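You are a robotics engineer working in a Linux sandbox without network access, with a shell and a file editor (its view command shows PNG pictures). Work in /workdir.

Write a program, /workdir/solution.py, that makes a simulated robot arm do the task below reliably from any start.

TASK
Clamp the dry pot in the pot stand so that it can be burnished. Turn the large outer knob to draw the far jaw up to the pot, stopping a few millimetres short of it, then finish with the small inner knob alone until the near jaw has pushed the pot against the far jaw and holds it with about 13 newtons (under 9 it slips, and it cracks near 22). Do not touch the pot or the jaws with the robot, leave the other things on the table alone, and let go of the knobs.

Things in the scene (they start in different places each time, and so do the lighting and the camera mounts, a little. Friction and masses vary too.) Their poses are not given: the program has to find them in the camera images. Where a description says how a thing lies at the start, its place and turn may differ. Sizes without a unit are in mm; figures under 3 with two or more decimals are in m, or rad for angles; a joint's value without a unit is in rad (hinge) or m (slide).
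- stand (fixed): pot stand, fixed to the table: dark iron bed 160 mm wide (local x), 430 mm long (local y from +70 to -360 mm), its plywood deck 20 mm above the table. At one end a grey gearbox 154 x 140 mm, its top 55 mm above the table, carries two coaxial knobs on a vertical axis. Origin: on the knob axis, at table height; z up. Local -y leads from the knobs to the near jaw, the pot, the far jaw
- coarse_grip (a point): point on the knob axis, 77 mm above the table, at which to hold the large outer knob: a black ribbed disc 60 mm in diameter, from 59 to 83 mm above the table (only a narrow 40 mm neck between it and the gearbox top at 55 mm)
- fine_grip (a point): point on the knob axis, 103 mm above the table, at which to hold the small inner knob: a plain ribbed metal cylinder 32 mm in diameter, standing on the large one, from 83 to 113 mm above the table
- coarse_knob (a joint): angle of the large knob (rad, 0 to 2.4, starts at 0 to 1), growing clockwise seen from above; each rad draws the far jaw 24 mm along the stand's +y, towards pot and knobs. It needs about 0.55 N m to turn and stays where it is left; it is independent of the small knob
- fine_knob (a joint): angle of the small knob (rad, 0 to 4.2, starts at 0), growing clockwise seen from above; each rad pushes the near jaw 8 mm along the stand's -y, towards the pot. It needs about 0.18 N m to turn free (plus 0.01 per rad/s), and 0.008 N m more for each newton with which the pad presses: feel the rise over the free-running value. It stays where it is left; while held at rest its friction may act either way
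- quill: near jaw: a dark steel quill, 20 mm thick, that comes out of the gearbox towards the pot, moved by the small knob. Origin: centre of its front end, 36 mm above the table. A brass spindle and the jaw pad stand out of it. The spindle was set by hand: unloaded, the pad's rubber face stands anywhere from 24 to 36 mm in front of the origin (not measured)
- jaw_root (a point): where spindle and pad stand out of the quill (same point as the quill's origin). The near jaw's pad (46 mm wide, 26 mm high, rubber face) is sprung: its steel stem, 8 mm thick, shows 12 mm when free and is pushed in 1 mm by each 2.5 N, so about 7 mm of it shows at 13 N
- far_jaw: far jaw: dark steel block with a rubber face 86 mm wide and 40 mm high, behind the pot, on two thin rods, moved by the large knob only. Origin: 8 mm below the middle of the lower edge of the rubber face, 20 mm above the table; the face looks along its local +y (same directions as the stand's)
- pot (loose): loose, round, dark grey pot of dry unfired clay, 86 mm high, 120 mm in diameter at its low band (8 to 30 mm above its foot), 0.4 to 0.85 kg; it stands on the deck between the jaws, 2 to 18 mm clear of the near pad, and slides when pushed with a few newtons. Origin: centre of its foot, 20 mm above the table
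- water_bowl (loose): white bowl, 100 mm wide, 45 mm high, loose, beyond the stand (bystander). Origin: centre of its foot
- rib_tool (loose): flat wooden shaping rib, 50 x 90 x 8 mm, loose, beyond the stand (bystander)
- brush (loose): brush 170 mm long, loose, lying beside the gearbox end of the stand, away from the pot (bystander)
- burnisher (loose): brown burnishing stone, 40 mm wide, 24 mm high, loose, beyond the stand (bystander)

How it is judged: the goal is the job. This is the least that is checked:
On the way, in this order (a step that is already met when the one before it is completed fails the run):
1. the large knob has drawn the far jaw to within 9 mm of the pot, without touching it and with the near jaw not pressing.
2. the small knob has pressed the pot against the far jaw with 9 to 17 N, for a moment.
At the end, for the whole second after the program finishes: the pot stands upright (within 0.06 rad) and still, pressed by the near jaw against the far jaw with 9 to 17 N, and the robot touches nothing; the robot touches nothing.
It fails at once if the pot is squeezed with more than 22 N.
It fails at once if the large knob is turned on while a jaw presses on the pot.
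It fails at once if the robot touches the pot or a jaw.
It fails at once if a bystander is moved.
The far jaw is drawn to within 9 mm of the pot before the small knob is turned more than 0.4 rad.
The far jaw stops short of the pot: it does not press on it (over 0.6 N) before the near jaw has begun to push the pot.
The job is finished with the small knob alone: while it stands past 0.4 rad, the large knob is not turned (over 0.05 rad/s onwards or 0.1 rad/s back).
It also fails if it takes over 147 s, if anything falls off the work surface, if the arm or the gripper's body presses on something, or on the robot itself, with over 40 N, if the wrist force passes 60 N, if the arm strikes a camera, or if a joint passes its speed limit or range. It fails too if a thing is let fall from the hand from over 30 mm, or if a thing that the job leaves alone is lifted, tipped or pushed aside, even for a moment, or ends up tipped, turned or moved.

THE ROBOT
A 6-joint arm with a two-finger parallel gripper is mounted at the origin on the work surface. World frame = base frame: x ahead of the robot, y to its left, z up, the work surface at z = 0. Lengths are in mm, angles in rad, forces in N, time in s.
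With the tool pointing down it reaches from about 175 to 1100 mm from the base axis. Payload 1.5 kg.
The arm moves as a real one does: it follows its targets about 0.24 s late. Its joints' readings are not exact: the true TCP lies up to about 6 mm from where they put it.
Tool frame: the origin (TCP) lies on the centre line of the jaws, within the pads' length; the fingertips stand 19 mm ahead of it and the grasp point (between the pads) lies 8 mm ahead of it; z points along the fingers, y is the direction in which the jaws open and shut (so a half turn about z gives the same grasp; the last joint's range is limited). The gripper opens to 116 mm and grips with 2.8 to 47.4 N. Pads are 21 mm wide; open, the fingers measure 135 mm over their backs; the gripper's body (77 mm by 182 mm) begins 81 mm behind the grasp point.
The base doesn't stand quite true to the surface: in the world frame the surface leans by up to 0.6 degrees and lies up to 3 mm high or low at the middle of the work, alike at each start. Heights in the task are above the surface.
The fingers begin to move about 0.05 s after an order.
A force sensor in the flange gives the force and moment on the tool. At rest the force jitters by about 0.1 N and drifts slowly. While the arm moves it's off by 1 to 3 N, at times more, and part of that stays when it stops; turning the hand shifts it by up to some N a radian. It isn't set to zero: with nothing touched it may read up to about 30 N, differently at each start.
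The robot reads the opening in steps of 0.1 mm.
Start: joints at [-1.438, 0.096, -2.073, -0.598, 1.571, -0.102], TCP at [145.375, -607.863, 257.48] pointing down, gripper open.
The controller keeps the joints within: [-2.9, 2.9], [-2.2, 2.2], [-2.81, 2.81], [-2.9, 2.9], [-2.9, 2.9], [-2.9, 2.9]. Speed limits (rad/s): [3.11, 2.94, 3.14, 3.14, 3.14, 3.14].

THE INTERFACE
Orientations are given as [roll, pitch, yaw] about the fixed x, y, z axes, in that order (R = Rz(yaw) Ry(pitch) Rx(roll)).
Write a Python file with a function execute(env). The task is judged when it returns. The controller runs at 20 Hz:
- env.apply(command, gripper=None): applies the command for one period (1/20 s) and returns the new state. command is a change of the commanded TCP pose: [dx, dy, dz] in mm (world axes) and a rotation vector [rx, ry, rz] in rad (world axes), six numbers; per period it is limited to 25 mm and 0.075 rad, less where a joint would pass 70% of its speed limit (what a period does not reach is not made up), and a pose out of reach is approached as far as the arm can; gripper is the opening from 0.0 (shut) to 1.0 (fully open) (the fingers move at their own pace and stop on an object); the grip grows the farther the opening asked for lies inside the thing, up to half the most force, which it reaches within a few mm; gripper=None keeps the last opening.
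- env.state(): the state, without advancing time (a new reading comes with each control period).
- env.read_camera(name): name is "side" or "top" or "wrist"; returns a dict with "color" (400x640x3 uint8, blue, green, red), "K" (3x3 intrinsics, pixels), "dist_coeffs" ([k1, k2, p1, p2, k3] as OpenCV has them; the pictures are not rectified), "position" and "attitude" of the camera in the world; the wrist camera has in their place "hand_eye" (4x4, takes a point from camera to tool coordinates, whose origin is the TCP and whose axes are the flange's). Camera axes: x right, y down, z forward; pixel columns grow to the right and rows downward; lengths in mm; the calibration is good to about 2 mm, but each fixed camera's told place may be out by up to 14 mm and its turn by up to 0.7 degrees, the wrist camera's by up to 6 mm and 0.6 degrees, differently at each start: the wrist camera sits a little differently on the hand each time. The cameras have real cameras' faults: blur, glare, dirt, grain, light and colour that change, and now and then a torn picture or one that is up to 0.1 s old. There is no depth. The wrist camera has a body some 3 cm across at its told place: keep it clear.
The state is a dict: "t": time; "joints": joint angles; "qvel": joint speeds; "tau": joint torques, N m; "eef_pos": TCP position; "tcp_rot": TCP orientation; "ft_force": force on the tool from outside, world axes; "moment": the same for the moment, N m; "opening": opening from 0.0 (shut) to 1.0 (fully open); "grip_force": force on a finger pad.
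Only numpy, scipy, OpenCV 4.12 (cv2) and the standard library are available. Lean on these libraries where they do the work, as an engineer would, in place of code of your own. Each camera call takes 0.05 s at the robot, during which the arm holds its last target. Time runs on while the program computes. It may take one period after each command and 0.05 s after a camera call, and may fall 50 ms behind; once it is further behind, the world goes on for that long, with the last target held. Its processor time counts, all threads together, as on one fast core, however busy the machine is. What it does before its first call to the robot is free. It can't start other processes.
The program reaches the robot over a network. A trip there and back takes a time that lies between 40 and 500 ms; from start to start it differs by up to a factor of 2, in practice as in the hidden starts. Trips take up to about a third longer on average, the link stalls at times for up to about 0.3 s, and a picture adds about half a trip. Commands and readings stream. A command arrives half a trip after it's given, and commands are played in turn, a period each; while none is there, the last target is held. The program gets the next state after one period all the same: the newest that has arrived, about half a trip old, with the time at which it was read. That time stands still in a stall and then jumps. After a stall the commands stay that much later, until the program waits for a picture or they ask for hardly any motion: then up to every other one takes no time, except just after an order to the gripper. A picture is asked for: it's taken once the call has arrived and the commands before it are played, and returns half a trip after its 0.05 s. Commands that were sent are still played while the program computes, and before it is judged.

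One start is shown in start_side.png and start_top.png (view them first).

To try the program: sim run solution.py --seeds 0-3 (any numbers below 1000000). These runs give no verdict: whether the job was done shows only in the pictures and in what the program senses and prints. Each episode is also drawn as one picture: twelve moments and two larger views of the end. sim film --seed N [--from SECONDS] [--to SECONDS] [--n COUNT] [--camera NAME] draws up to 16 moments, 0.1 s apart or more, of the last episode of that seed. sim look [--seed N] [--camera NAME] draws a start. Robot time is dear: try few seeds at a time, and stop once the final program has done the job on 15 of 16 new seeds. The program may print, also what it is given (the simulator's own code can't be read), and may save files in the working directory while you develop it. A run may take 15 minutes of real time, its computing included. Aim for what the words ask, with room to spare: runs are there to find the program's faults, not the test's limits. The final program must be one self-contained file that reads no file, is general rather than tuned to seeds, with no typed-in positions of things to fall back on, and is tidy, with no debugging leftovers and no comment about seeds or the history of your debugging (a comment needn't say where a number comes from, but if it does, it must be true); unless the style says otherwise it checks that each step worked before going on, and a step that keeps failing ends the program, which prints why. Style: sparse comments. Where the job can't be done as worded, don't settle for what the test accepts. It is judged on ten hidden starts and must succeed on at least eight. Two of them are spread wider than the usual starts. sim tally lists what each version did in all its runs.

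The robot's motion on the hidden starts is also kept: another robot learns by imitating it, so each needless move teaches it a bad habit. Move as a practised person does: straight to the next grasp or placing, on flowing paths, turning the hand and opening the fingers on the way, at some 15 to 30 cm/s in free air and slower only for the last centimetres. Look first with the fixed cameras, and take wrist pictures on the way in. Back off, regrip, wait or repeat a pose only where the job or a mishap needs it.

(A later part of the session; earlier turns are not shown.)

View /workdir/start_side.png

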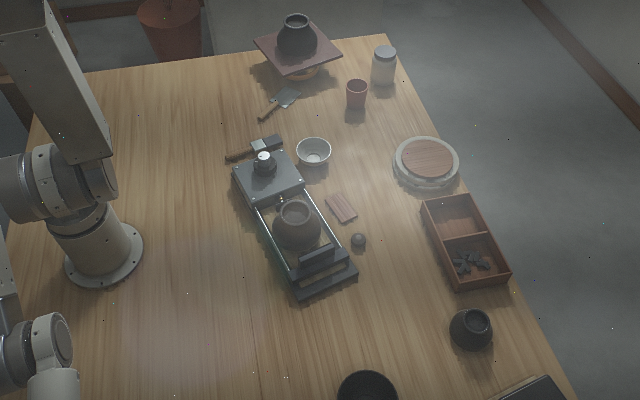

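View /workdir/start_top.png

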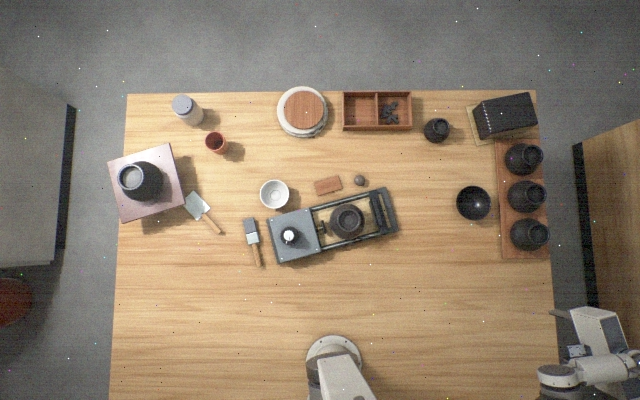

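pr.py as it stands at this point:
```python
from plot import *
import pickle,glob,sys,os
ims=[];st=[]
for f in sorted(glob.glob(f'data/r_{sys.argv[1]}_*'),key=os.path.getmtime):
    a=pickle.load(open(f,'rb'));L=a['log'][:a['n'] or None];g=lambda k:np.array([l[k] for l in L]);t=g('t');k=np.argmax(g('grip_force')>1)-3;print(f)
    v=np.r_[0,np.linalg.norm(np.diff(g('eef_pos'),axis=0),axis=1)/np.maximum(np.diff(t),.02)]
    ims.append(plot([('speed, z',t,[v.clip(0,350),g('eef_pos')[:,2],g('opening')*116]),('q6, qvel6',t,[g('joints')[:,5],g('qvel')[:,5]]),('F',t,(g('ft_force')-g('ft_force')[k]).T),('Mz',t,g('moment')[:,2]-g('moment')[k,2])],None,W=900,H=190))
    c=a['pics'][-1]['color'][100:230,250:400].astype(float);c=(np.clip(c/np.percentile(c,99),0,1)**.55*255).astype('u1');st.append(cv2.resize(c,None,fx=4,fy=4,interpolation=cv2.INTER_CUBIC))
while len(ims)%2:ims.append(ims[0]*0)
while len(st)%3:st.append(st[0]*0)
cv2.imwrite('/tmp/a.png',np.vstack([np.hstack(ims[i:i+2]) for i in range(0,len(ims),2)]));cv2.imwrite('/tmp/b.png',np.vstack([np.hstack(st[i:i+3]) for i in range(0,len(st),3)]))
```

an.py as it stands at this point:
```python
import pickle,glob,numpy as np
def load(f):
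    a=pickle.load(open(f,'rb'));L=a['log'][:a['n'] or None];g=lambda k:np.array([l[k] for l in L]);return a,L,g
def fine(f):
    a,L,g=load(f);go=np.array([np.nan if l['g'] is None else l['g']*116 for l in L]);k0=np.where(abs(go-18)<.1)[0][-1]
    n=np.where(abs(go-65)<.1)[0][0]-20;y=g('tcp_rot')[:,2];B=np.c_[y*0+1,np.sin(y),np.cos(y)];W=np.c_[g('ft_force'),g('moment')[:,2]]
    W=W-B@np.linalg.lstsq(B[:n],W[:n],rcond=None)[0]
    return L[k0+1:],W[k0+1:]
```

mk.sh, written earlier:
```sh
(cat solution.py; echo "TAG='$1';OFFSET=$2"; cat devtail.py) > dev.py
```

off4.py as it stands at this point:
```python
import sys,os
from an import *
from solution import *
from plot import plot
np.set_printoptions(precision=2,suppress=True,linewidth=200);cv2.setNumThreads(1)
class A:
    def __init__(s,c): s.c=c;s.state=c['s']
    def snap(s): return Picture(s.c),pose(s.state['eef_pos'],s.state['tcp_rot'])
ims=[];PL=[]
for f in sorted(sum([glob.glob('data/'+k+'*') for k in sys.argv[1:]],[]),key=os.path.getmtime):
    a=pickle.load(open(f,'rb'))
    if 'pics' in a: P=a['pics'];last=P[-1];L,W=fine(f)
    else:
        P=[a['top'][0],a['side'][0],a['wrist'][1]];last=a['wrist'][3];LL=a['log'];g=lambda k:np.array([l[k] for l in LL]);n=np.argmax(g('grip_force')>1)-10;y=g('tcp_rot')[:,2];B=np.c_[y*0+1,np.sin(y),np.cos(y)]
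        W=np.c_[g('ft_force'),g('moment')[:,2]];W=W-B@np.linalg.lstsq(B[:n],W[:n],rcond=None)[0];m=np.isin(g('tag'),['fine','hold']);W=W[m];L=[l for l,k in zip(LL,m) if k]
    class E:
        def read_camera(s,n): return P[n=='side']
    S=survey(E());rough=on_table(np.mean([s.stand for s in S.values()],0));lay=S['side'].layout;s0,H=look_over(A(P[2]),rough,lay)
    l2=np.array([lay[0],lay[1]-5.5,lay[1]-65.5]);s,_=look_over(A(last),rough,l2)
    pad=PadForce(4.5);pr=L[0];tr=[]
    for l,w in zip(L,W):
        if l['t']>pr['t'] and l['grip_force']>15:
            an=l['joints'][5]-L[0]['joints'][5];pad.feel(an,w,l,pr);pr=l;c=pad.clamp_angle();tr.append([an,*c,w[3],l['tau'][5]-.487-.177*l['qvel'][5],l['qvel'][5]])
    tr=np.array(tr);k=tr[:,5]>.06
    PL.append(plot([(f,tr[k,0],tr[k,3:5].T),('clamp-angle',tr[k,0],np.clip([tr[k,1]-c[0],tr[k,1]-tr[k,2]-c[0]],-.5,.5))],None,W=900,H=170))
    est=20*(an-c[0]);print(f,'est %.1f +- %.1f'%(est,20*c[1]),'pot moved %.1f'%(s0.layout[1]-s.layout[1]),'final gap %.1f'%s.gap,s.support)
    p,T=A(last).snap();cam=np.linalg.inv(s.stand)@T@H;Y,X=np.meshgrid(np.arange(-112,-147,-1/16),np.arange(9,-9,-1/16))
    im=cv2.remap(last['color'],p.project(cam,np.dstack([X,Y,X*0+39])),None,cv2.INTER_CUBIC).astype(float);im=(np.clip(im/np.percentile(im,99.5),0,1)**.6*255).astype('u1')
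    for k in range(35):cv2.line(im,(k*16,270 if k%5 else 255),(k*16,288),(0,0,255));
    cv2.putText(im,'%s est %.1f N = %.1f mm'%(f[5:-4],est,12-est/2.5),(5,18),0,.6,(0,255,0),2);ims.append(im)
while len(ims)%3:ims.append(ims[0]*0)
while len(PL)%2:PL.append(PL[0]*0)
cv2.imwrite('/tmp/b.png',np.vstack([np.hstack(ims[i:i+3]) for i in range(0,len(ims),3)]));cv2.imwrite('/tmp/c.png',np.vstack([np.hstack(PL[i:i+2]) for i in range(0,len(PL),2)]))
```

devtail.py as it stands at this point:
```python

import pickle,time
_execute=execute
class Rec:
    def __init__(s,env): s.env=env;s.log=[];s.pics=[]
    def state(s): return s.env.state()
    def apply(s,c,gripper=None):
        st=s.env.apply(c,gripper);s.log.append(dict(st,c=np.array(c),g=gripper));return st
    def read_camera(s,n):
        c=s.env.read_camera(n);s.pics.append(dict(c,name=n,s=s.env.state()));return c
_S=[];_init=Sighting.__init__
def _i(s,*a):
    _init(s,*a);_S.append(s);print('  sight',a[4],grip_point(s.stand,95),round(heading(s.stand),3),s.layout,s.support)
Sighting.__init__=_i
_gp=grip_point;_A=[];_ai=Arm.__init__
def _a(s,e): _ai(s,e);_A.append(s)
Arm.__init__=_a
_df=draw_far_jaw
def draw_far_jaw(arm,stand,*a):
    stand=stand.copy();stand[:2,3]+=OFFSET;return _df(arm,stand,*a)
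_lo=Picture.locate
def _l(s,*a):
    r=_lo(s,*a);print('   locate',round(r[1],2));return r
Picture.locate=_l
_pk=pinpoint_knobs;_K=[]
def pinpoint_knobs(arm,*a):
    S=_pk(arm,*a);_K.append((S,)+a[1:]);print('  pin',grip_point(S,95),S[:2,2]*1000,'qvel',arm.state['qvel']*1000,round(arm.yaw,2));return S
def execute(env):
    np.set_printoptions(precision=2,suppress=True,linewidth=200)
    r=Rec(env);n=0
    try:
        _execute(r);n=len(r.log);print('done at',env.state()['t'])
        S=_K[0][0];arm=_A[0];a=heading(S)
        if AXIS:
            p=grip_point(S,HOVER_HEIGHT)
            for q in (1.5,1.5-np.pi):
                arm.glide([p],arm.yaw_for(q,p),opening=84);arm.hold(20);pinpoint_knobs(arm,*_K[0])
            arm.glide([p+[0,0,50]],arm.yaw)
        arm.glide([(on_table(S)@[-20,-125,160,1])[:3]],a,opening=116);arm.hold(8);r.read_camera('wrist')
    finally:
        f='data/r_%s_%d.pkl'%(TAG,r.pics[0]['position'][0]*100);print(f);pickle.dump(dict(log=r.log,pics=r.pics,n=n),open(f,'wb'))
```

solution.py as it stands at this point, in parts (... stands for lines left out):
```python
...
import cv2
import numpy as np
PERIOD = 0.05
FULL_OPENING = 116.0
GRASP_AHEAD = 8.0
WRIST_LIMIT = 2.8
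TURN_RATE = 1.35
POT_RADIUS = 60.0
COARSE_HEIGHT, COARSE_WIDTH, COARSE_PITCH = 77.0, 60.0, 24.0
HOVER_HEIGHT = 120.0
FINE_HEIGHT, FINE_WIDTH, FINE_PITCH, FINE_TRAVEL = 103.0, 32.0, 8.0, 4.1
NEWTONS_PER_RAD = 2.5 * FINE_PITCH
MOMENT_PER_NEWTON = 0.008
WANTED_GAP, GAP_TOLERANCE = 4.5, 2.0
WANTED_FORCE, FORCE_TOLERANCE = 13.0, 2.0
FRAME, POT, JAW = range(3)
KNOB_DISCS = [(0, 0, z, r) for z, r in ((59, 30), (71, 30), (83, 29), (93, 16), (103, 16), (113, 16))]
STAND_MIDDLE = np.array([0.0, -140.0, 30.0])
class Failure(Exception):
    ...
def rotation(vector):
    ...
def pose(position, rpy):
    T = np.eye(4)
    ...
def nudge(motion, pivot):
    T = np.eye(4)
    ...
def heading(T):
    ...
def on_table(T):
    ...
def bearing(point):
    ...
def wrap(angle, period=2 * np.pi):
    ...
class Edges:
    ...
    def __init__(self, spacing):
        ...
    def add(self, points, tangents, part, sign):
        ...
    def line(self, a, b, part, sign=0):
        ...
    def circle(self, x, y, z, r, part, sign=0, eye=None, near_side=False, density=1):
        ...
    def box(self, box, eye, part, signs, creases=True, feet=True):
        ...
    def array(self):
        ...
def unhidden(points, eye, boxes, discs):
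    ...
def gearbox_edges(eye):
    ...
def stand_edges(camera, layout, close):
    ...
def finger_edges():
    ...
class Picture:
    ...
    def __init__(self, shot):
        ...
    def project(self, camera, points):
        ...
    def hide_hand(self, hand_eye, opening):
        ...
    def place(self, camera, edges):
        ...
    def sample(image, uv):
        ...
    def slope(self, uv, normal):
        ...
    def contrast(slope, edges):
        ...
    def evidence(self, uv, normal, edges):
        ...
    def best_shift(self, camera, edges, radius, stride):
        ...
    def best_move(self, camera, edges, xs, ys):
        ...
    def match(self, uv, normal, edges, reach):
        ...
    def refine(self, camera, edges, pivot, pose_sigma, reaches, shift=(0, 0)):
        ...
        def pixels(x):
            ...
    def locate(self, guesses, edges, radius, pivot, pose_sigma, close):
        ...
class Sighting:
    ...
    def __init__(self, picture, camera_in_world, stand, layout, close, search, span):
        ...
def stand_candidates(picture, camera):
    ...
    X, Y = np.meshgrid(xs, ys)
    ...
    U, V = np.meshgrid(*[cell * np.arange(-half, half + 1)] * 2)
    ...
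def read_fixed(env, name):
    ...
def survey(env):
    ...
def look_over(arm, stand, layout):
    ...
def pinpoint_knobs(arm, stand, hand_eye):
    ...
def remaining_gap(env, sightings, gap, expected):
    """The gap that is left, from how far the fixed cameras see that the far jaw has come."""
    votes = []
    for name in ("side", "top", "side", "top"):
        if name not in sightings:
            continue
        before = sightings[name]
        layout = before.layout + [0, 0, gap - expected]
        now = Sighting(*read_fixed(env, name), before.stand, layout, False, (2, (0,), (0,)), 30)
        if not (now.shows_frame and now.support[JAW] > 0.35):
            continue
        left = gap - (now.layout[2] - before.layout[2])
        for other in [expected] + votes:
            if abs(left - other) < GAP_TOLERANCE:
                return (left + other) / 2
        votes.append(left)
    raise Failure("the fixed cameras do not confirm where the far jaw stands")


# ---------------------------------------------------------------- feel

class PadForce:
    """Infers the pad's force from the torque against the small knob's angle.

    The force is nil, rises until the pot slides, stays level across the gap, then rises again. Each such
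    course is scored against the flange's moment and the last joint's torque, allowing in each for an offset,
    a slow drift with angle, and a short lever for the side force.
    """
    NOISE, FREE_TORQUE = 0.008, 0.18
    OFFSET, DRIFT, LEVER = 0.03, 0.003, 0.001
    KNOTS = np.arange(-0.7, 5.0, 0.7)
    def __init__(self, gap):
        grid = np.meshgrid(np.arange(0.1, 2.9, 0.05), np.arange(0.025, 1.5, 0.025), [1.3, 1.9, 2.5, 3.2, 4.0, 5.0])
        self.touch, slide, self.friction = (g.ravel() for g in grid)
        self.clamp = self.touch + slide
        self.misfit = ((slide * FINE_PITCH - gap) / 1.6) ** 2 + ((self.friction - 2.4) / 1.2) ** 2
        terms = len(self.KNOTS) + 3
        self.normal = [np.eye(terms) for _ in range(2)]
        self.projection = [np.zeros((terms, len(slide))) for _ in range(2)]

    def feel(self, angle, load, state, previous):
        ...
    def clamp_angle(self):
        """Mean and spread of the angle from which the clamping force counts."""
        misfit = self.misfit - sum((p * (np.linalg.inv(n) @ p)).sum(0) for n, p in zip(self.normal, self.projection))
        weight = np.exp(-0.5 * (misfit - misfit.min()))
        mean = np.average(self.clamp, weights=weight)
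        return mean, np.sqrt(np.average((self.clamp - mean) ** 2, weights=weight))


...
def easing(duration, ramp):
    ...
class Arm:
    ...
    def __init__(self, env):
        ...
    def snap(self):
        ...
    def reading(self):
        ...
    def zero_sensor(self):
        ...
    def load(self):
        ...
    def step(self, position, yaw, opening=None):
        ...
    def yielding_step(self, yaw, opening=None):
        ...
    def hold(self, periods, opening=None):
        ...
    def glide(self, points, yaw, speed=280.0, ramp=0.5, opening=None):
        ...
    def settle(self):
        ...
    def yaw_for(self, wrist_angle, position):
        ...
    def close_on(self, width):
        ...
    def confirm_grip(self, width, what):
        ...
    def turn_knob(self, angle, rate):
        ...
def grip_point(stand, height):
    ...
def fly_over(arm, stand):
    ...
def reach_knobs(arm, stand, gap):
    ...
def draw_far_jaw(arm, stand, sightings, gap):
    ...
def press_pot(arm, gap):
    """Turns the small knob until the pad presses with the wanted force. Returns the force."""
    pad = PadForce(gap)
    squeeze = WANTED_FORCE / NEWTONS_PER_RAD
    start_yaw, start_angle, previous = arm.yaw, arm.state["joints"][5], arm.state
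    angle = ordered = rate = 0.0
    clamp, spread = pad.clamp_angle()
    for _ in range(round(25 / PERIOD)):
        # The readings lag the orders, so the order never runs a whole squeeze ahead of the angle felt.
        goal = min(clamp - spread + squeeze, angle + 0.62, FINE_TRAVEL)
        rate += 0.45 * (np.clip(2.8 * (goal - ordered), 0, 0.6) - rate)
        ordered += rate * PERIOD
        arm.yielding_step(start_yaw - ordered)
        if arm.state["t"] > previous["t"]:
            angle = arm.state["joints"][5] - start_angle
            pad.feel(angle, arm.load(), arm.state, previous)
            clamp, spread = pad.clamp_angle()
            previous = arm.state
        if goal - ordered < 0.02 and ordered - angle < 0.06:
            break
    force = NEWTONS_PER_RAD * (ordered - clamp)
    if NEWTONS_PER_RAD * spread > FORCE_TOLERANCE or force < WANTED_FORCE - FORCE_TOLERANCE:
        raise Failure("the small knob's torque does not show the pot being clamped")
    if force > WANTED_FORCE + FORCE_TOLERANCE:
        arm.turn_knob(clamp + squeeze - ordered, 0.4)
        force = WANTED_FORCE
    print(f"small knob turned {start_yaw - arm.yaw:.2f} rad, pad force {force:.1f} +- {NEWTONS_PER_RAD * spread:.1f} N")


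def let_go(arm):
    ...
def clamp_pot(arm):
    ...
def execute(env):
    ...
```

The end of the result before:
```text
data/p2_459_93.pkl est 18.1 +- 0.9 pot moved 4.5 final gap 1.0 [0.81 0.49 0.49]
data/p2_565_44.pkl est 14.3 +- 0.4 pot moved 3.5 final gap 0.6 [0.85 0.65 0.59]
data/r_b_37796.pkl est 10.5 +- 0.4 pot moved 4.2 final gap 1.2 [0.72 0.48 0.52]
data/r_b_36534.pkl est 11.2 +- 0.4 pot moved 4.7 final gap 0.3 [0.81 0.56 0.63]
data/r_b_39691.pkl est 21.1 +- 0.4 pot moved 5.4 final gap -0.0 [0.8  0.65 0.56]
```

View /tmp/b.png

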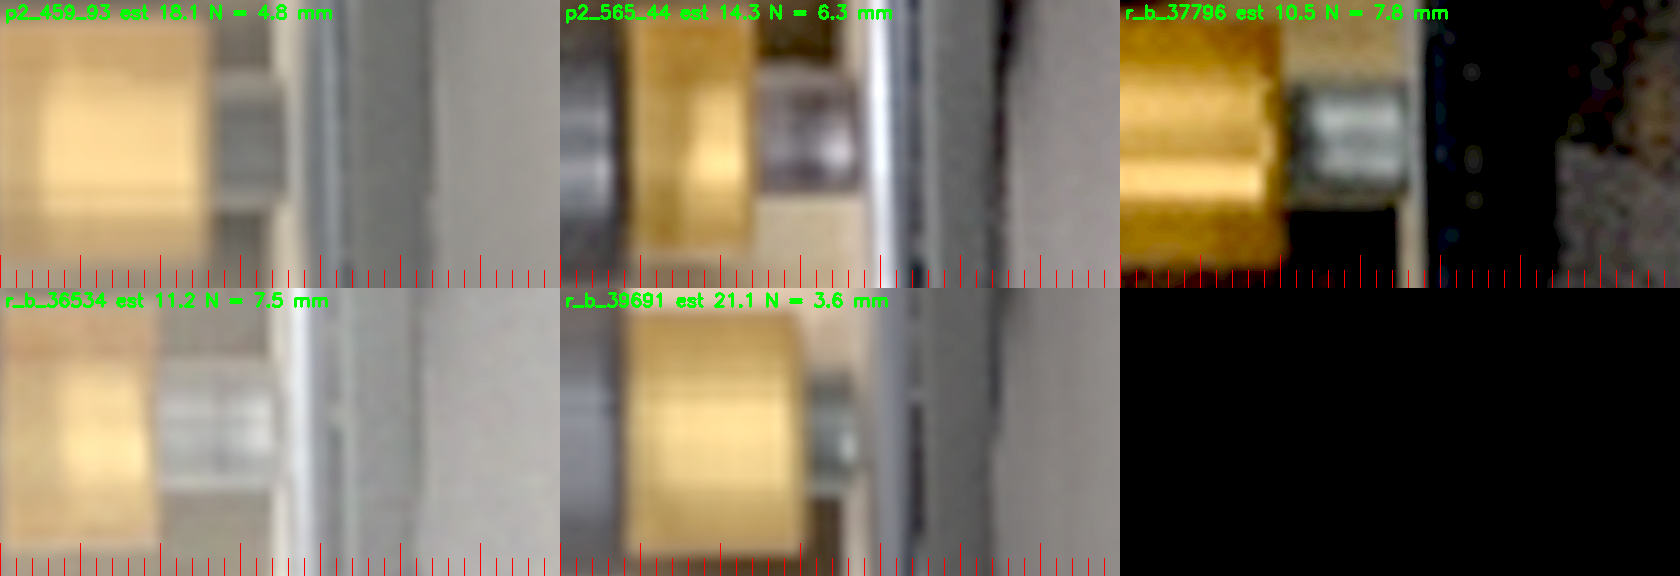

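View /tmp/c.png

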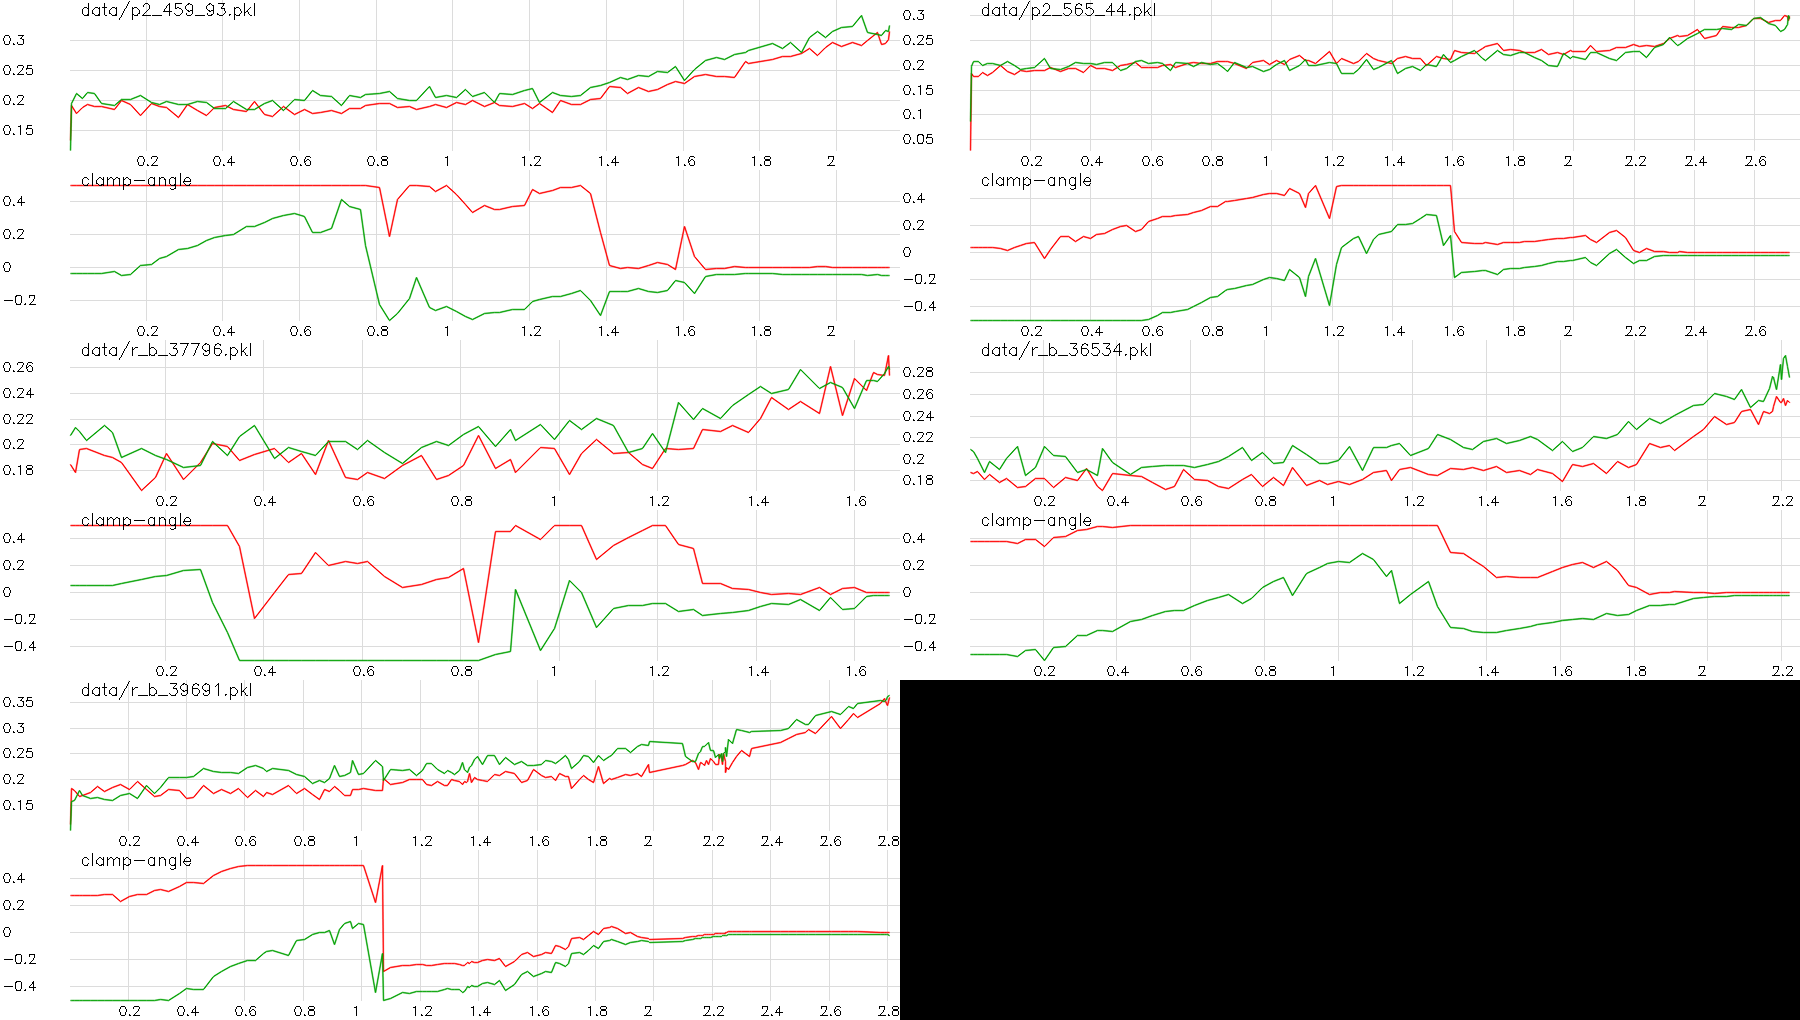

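```bash
cd /workdir; python3 - <<'E'
s=open('solution.py').read()
def R(a,b):
    global s
    assert s.count(a)==1,a
    s=s.replace(a,b)
def B(a,z,b):
    global s
    i=s.index(a);j=s.index(z,i);s=s[:i]+b+s[j:]
R('"""Mean and spread of the angle from which the clamping force counts."""','"""The angle from which the clamping force counts: its low bound, median and high bound."""')
B("        mean = np.average(self.clamp","\n\n# ------","""        share = np.bincount(np.rint(self.clamp / self.STEP).astype(int), weight / weight.sum())
        return np.interp([0.2, 0.5, 0.8], np.cumsum(share), self.STEP * (np.arange(len(share)) + 0.5))
""")
R("    KNOTS = np","    STEP = 0.025\n    KNOTS = np")
R("""        grid = np.meshgrid(np.arange(0.1, 2.9, 0.05), np.arange(0.025, 1.5, 0.025), [1.3, 1.9, 2.5, 3.2, 4.0, 5.0])
""","""        grid = np.meshgrid(self.STEP * np.arange(4, 116, 2), self.STEP * np.arange(1, 60), [1.3, 1.9, 2.5, 3.2, 4, 5])
""")
s=s.replace("clamp, spread = pad.clamp_angle()","earliest, clamp, latest = pad.clamp_angle()")
R("min(clamp - spread + squeeze, angle + 0.62,","min(earliest + squeeze + 0.02, angle + 0.62,")
R("""    force = NEWTONS_PER_RAD * (ordered - clamp)
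    if NEWTONS_PER_RAD * spread > FORCE""","""    force, doubt = NEWTONS_PER_RAD * (ordered - clamp), NEWTONS_PER_RAD * (latest - earliest) / 2
    if doubt > FORCE""")
R("{NEWTONS_PER_RAD * spread:.1f}","{doubt:.1f}")
open('solution.py','w').write(s)
s=open('off4.py').read()
s=s.replace("c=pad.clamp_angle();","c=pad.clamp_angle();c=(c[1],c[1]-c[0]);")
open('off4.py','w').write(s)
E
sed -i "s/;print('   locate',round(r\[1\],2))/;print('   locate',round(r[1],2),end='')/" devtail.py
sh mk.sh c '(0,0)' 0; (sim run dev.py --seeds 12-14;sim run dev.py --seeds 22) | grep -v drawn; python3 pr.py c; OMP_NUM_THREADS=1 python3 off4.py r_c
```

View /tmp/a.png

View /tmp/b.png

```text
seed 12: ran (23.54 s, 0.39 s of it while the program computed)
  peaks (forces smoothed over 0.04 s; joint_speed as a share of its limit): {'wrist_N': 56.93, 'joint_speed': 0.4}
  printed:
       locate 0.79  sight False [535.74  70.23 101.22] -0.04 [  -2.25 -194.16 -277.77] [0.79 0.61 0.79]
       locate 0.74  sight False [523.75  71.72 101.03] -0.023 [  -0.16 -193.58 -278.08] [0.72 0.68 0.8 ]
       locate 0.92   locate 0.74  sight True [541.76  64.   106.87] -0.031 [  -1.44 -194.5  -279.16] [0.73 0.56 0.54]
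    gap between far jaw and pot, by camera: [23.6 24.5 24.7]
       locate 0.77  pin [538.36  61.57 102.84] [0.43 2.87] qvel [-7.74  1.29  1.8   1.43  2.65 -0.27] 1.57
       locate 0.7  sight False [523.5   71.38 101.49] -0.025 [   0.4  -194.12 -258.19] [0.69 0.66 0.73]
    gap after the large knob: 4.6 mm
    small knob turned 1.75 rad, pad force 12.9 +- 0.5 N
    done at 20.025
    data/r_c_37796.pkl
seed 13: ran (26.77 s, 0.58 s of it while the program computed)
  peaks (forces smoothed over 0.04 s; joint_speed as a share of its limit): {'wrist_N': 47.26, 'joint_speed': 0.43}
  printed:
       locate 0.54  sight False [555.65 224.51 110.09] -0.009 [   6.52 -191.61 -276.86] [0.55 0.6  0.7 ]
       locate 0.24  sight False [ 548.04 -295.42   98.18] 3.117 [   9.17 -195.85 -270.05] [0.23 0.24 0.23]
       locate 0.13  sight False [ 624.66 -292.91  115.69] -2.888 [   4.71 -201.04 -254.46] [0.13 0.24 0.33]
       locate 0.14  sight False [ 505.23 -285.6   125.52] 2.887 [  -9.83 -197.34 -266.56] [0.13 0.23 0.28]
       locate 0.81  sight False [546.09 222.18 100.13] -0.004 [  -3.66 -193.22 -277.2 ] [0.83 0.63 0.83]
       locate 0.92   locate 0.78  sight True [558.76 219.53 105.01] -0.008 [  -3.01 -193.09 -277.47] [0.78 0.79 0.62]
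    gap between far jaw and pot, by camera: [25.2 24.  24.4]
       locate 0.73  pin [556.61 217.16 103.51] [-1.55  3.38] qvel [-4.14  0.57 -3.   -0.89  0.77  0.84] 1.59
       locate 0.81  sight False [546.2  222.32  99.8 ] -0.005 [  -3.44 -193.08 -257.41] [0.82 0.65 0.81]
    gap after the large knob: 4.5 mm
    small knob turned 2.34 rad, pad force 13.3 +- 0.4 N
    done at 22.9917
    data/r_c_39691.pkl
seed 14: ran (18.18 s, 0.42 s of it while the program computed)
  peaks (forces smoothed over 0.04 s; joint_speed as a share of its limit): {'wrist_N': 52.31, 'joint_speed': 0.41}
  printed:
       locate 0.77  sight False [401.06 177.86 113.95] 0.612 [   1.18 -191.09 -285.18] [0.76 0.63 0.82]
       locate 0.72  sight False [401.56 166.05  93.41] 0.618 [   1.06 -192.61 -286.23] [0.72 0.72 0.88]
       locate 0.86   locate 0.7  sight True [409.24 170.73 105.8 ] 0.606 [   1.01 -194.1  -287.64] [0.7  0.67 0.69]
    gap between far jaw and pot, by camera: [34.1 33.6 33.5]
       locate 0.59  pin [407.47 169.1  103.28] [-3.45  5.  ] qvel [-11.44  -2.14   1.07   2.11   1.32   1.91] 2.21
    stopped: the hand presses too hard on the knob
    done at 14.625
    data/r_c_39263.pkl
3 run
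seed 22: ran (19.07 s, 0.38 s of it while the program computed)
  peaks (forces smoothed over 0.04 s; joint_speed as a share of its limit): {'wrist_N': 55.62, 'joint_speed': 0.42}
  printed:
       locate 0.83  sight False [475.83 -26.91 107.25] 0.074 [  -0.32 -191.69 -299.14] [0.84 0.64 0.72]
       locate 0.82  sight False [473.06 -21.11 111.65] 0.08 [  -0.19 -190.9  -298.68] [0.83 0.76 0.74]
       locate 0.97   locate 0.78  sight True [484.86 -21.78 105.77] 0.078 [  -1.59 -193.01 -299.2 ] [0.79 0.48 0.43]
    gap between far jaw and pot, by camera: [47.4 47.8 46.2]
       locate 0.78  pin [483.39 -23.29 103.7 ] [-6.05  3.8 ] qvel [-1.22  2.47 -2.43 -3.72  1.43 -0.34] 1.68
    stopped: the hand presses too hard on the knob
    done at 15.3
    data/r_c_36165.pkl
1 run
data/r_c_39263.pkl
data/r_c_37796.pkl
data/r_c_39691.pkl
data/r_c_36165.pkl
Traceback (most recent call last):
  File "/workdir/off4.py", line 12, in <module>
    if 'pics' in a: P=a['pics'];last=P[-1];L,W=fine(f)
                                               ~~~~^^^
  File "/workdir/an.py", line 5, in fine
    a,L,g=load(f);go=np.array([np.nan if l['g'] is None else l['g']*116 for l in L]);k0=np.where(abs(go-18)<.1)[0][-1]
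                                                                                        ~~~~~~~~~~~~~~~~~~~~~~~~~~^^^^
IndexError: index -1 is out of bounds for axis 0 with size 0
```

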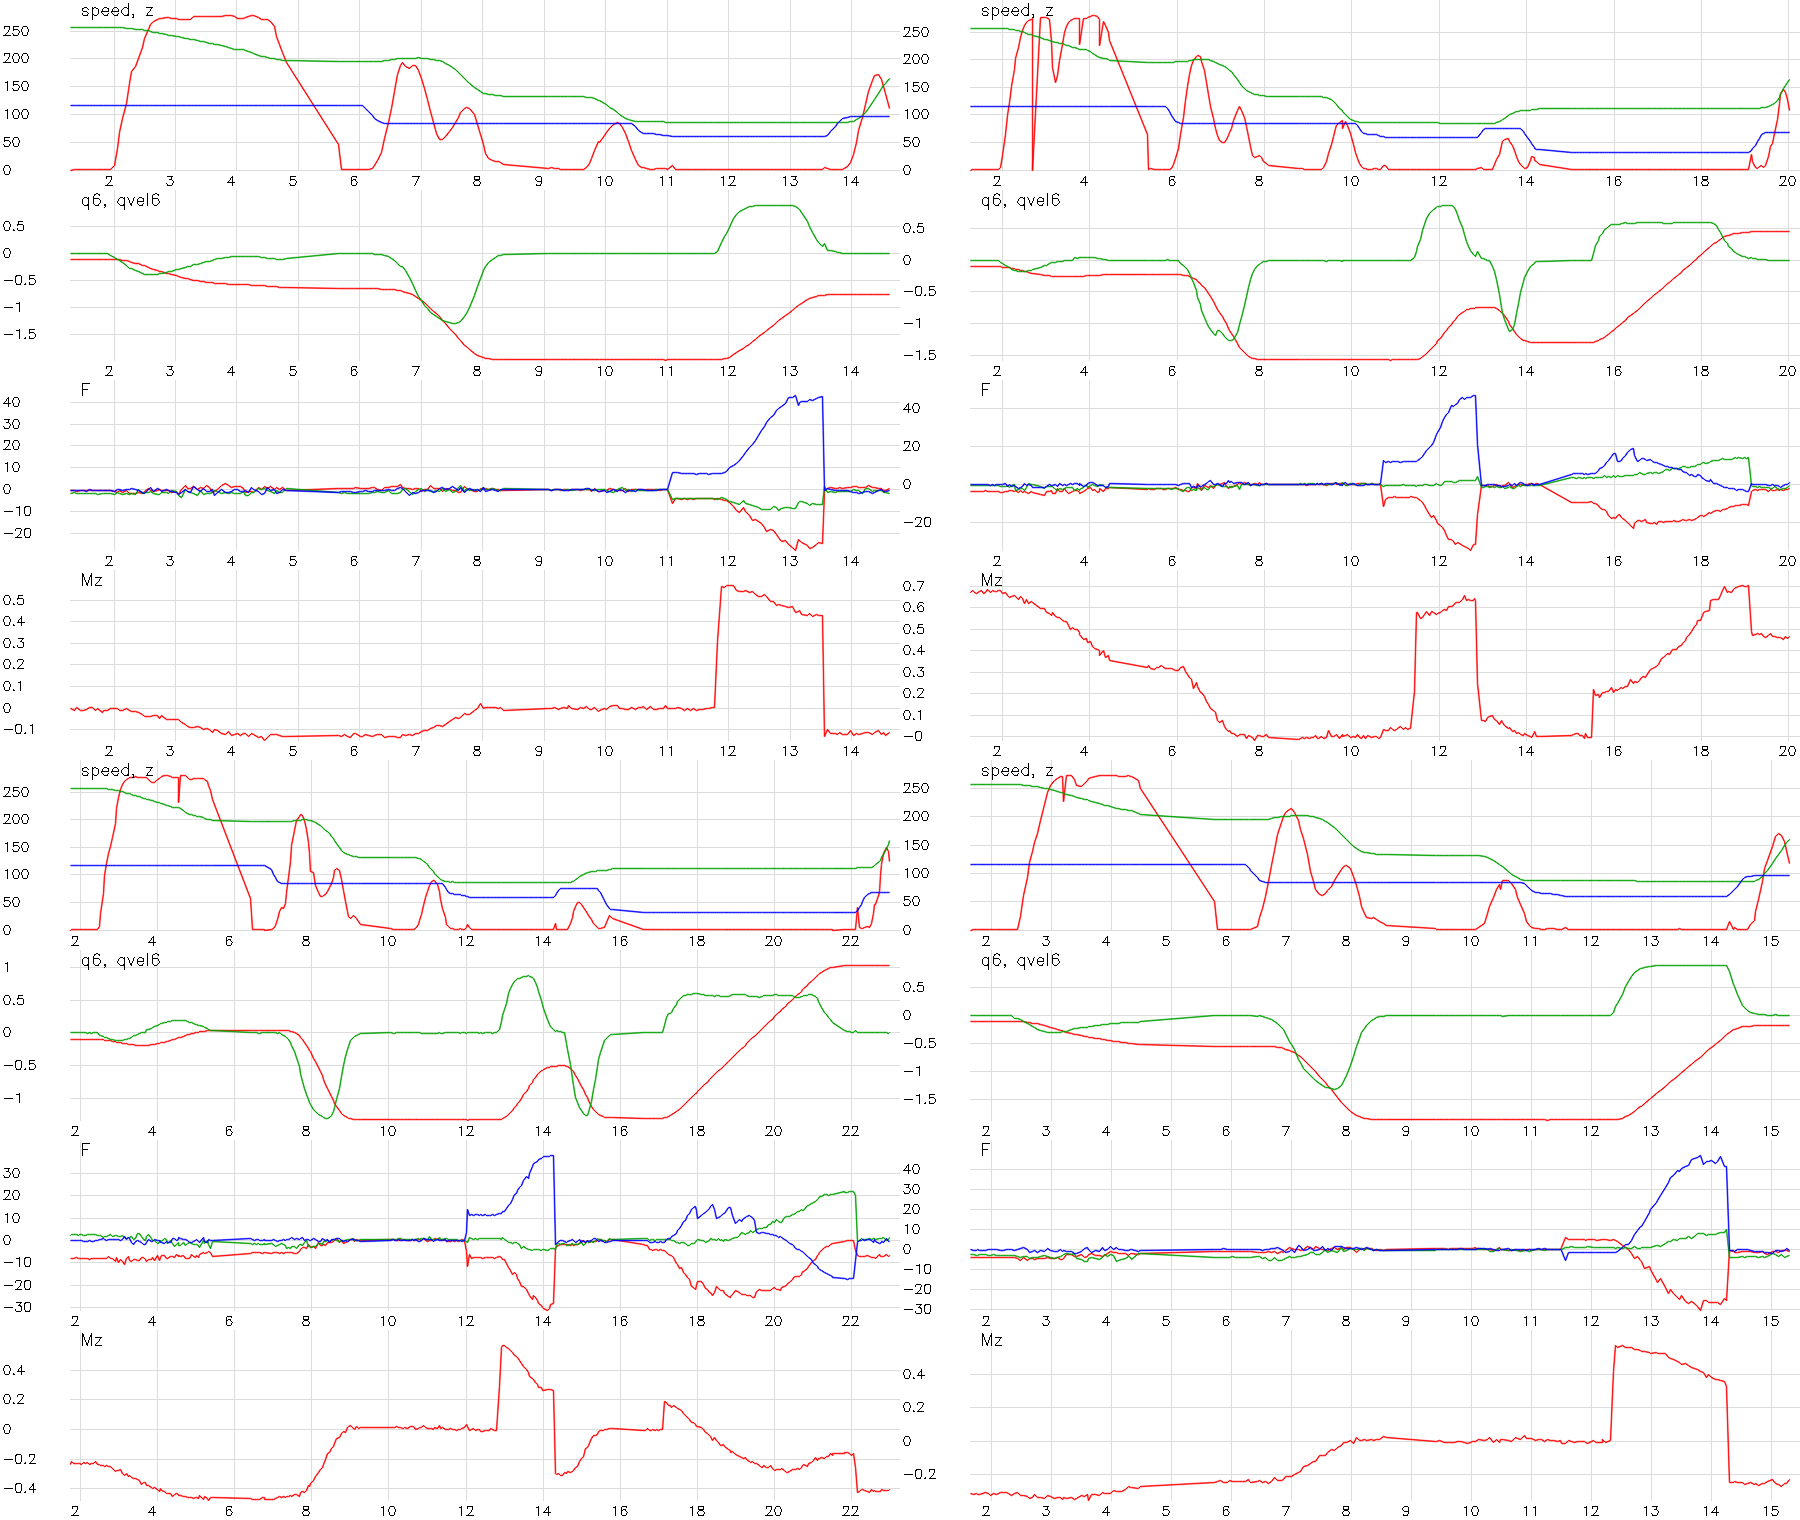

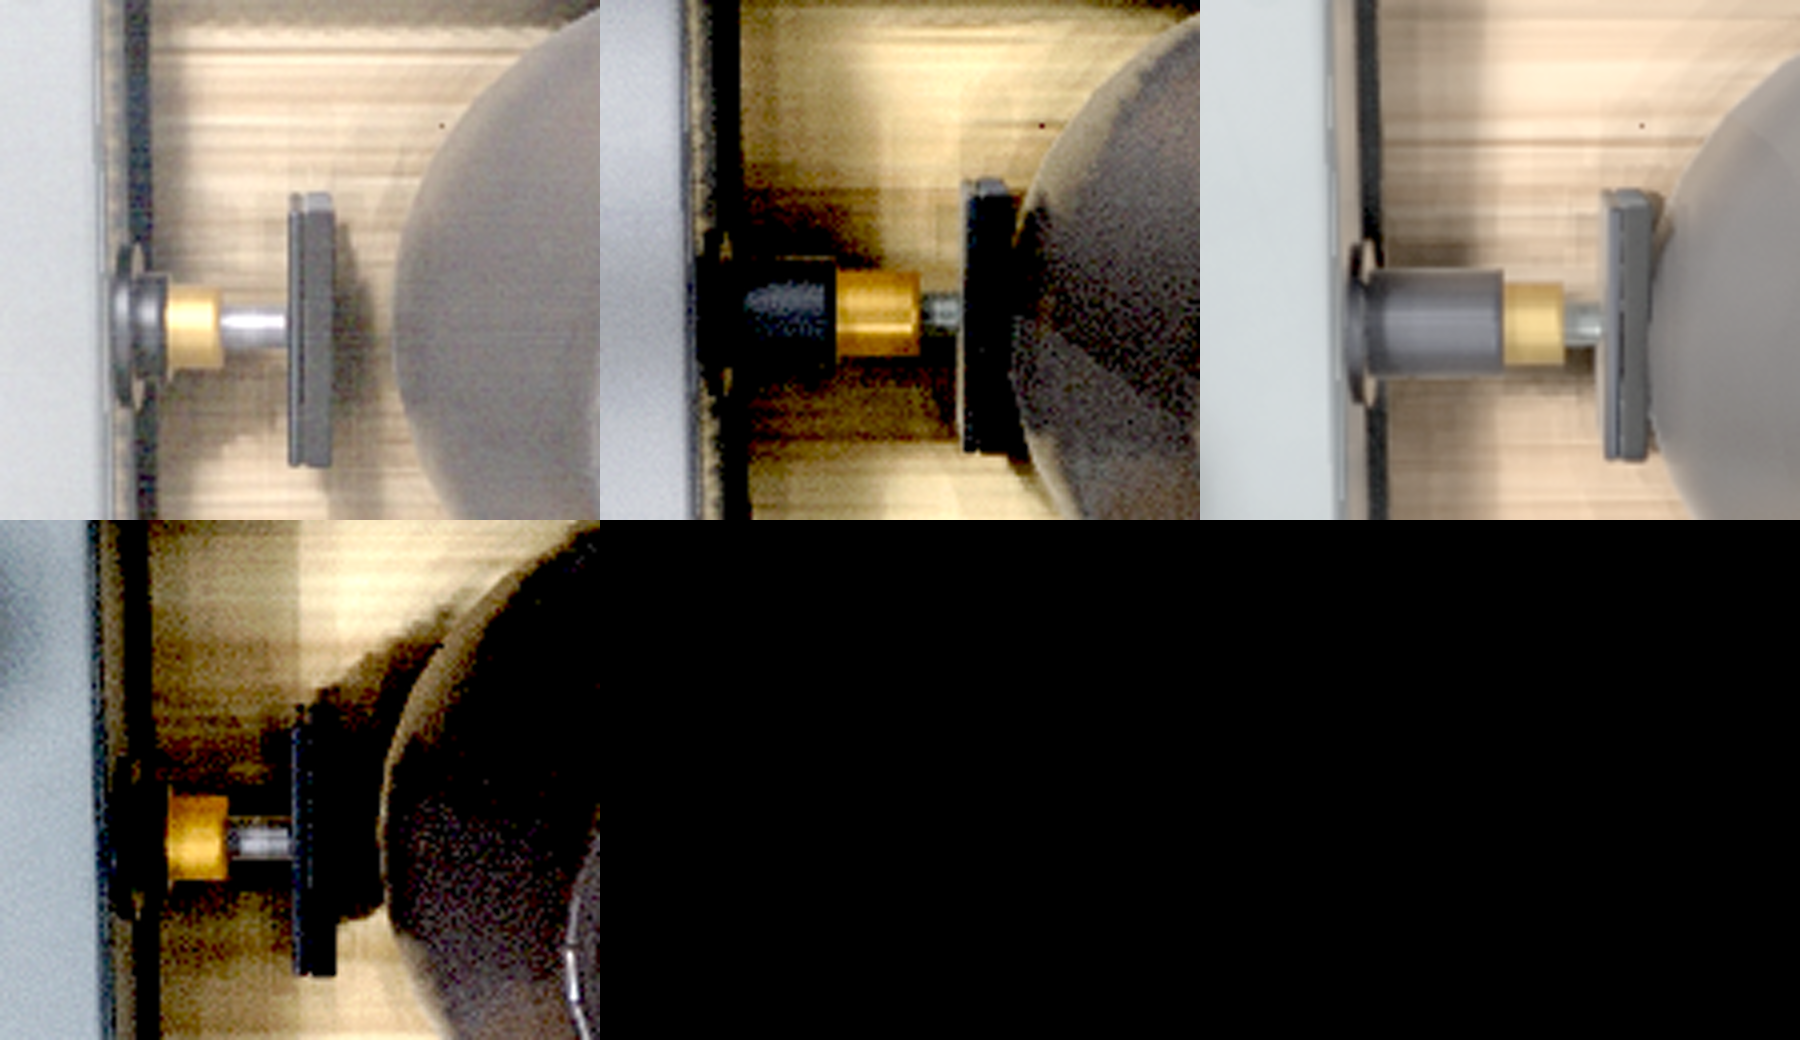

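```bash
cd /workdir; cat > off5.py <<'E'
import sys,os
from an import *
from solution import *
np.set_printoptions(precision=2,suppress=True,linewidth=200);cv2.setNumThreads(1)
class A:
    def __init__(s,c): s.c=c;s.state=c['s']
    def snap(s): return Picture(s.c),pose(s.state['eef_pos'],s.state['tcp_rot'])
    def settle(s):pass
for f in sorted(sum([glob.glob('data/'+k+'*') for k in sys.argv[1:]],[])):
    a,L,g=load(f);P=a['pics']
    class E:
        def read_camera(s,n): return P[n=='side']
    S=survey(E());rough=on_table(np.mean([s.stand for s in S.values()],0));s0,H=look_over(A(P[2]),rough,S['side'].layout);print(f,'start',P[0]['s']['eef_pos'],P[1]['s']['eef_pos'],L[3]['eef_pos'],'H',H[:3,3],(cv2.Rodrigues(H[:3,:3]@P[2]['hand_eye'][:3,:3].T)[0].ravel()*1000))
    for p in P[3:]:
        if p['name']=='wrist' and abs(p['s']['opening']*116-84)<1:
            T=pinpoint_knobs(A(p),s0.stand,H);print('   yaw',p['s']['tcp_rot'][2].round(2),grip_point(T,77),grip_point(T,103),T[:2,2]*1000,'eef',p['s']['eef_pos'],(p['s']['tcp_rot'][:2]+np.pi/2)%np.pi*1000-np.pi*500)
    cp=np.array([145.375,-607.863,257.48])+np.cumsum(g('c')[:,:3],0);gf=g('grip_force')>1;ks=np.where(gf[1:]&~gf[:-1])[0]
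    for k in ks:print('   before grip',L[k-1]['eef_pos'],'cmd',cp[k-8],'after',L[k+4]['eef_pos'],L[k+4]['ft_force']-L[k-1]['ft_force'],L[k]['tcp_rot'][2].round(2))
E
python3 off5.py r_b r_c
```

```text
data/r_b_36534.pkl start [ 145.31 -607.42  256.68] [ 145.32 -607.41  256.68] [ 145.32 -607.41  256.67] H [  81.46   -8.41 -162.86] [ 7.13 -0.33  1.14]
   yaw 1.3 [464.32  32.42  86.42] [464.28  32.65 112.42] [-1.29  9.09] eef [469.26  33.16 134.42] [-0.61 -0.14]
   yaw -1.57 [464.8   32.15  87.48] [464.74  32.39 113.48] [-2.34  9.27] eef [464.4   32.52 131.53] [0.   0.03]
   yaw 1.57 [464.98  32.57  87.12] [464.94  32.81 113.12] [-1.34  9.32] eef [464.42  31.91 131.51] [0.01 0.3 ]
   before grip [464.49  31.7   88.76] cmd [464.37  31.72  88.52] after [464.68  31.65  88.75] [ 4.23 -1.39 -0.77] 1.3
   before grip [462.51  31.84 112.75] cmd [464.4   31.95 114.52] after [464.47  31.51 114.43] [  9.44  -2.37 -12.39] 1.23
data/r_b_37796.pkl start [ 145.31 -607.41  256.68] [ 145.31 -607.41  256.68] [ 145.31 -607.41  256.68] H [  75.23   -8.02 -156.88] [-4.64 -2.65 -1.16]
   yaw 1.57 [537.67  62.22  84.62] [537.73  62.33 110.62] [2.4  4.42] eef [541.26  65.55 132.47] [-0.7  -0.01]
   yaw -1.5 [538.02  62.36  87.57] [538.17  62.3  113.57] [ 5.89 -2.15] eef [537.57  62.16 131.31] [-0.05 -0.26]
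   yaw 1.64 [538.47  62.24  84.8 ] [538.48  62.35 110.8 ] [0.43 4.41] eef [537.56  62.17 131.31] [0.03 0.24]
   before grip [537.38  62.23  88.51] cmd [537.3   62.21  88.31] after [537.62  62.22  88.53] [ 3.68  0.16 -0.84] 1.57
   before grip [535.84  62.23 112.67] cmd [537.45  62.33 114.31] after [537.38  62.13 114.08] [  9.83  -2.27 -12.34] 1.3
data/r_b_39691.pkl start [ 145.31 -607.42  256.68] [ 145.31 -607.42  256.69] [ 145.31 -607.41  256.68] H [  77.64  -10.14 -157.79] [ 4.05 -5.8   1.  ]
   yaw 1.6 [553.77 217.6   83.82] [553.76 217.72 109.82] [-0.49  4.58] eef [558.72 220.33 131.44] [-0.91 -0.24]
   yaw -1.23 [556.27 217.62  86.56] [556.18 217.72 112.56] [-3.44  3.65] eef [553.87 217.14 129.04] [0.02 0.04]
   yaw 1.91 [555.98 218.57  86.38] [555.93 218.68 112.38] [-1.88  4.31] eef [553.89 217.05 129.03] [0.02 0.31]
   before grip [554.04 217.05  86.61] cmd [553.8  217.    86.04] after [555.11 217.03  86.73] [ 21.94   4.   -17.18] 1.59
   before grip [553.34 216.44 110.47] cmd [553.84 217.08 112.04] after [555.56 216.37 112.31] [ 31.45   3.66 -38.9 ] 1.56
data/r_c_36165.pkl start [ 145.31 -607.42  256.68] [ 145.31 -607.42  256.68] [ 145.31 -607.42  256.69] H [  79.44   -8.53 -162.49] [-1.09 -4.58  3.93]
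   yaw 1.68 [483.5  -23.36  85.7 ] [483.35 -23.26 111.7 ] [-6.01  3.83] eef [484.78 -21.77 131.58] [-0.03 -0.01]
   before grip [483.63 -23.81  86.65] cmd [483.56 -23.8   86.5 ] after [483.88 -23.79  86.7 ] [ 5.01  0.76 -1.49] 1.68
data/r_c_37796.pkl start [ 145.31 -607.41  256.68] [ 145.31 -607.41  256.68] [ 145.31 -607.42  256.69] H [  75.05   -8.02 -156.99] [-4.67 -1.23 -1.15]
   yaw 1.57 [538.36  61.52  84.84] [538.37  61.6  110.84] [0.51 2.86] eef [541.94  64.17 132.71] [-0.06 -0.01]
   before grip [538.52  61.1   85.89] cmd [538.41  61.07  85.64] after [537.73  61.1   85.4 ] [-6.79 -0.52 11.9 ] 1.57
   before grip [537.45  61.13 110.56] cmd [538.42  61.15 111.64] after [537.44  61.21 111.22] [-9.85  4.26  6.22] 1.29
data/r_c_39263.pkl start [ 145.32 -607.41  256.68] [ 145.31 -607.41  256.68] [ 145.32 -607.41  256.68] H [  79.89   -9.34 -159.56] [-3.73 -4.2   2.54]
   yaw 2.22 [407.53 169.01  85.28] [407.44 169.14 111.28] [-3.45  4.99] eef [408.96 171.27 131.64] [-0.05  0.  ]
   before grip [407.72 168.58  86.35] cmd [407.59 168.55  86.09] after [407.24 168.24  86.01] [-4.37 -4.24  7.3 ] 2.21
data/r_c_39691.pkl start [ 145.31 -607.42  256.68] [ 145.31 -607.42  256.69] [ 145.3  -607.41  256.67] H [  77.59  -10.17 -157.82] [ 3.97 -5.45  0.77]
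   yaw 1.59 [556.64 217.1   85.51] [556.6  217.18 111.51] [-1.53  3.39] eef [558.54 219.53 130.58] [0.42 0.09]
   before grip [556.96 216.71  86.74] cmd [556.7  216.65  86.31] after [556.24 216.66  86.22] [-8.39  0.85 11.75] 1.59
   before grip [555.07 216.18 110.31] cmd [556.66 216.74 112.31] after [556.25 216.53 111.99] [-4.67 -0.3  -0.36] 1.56
```

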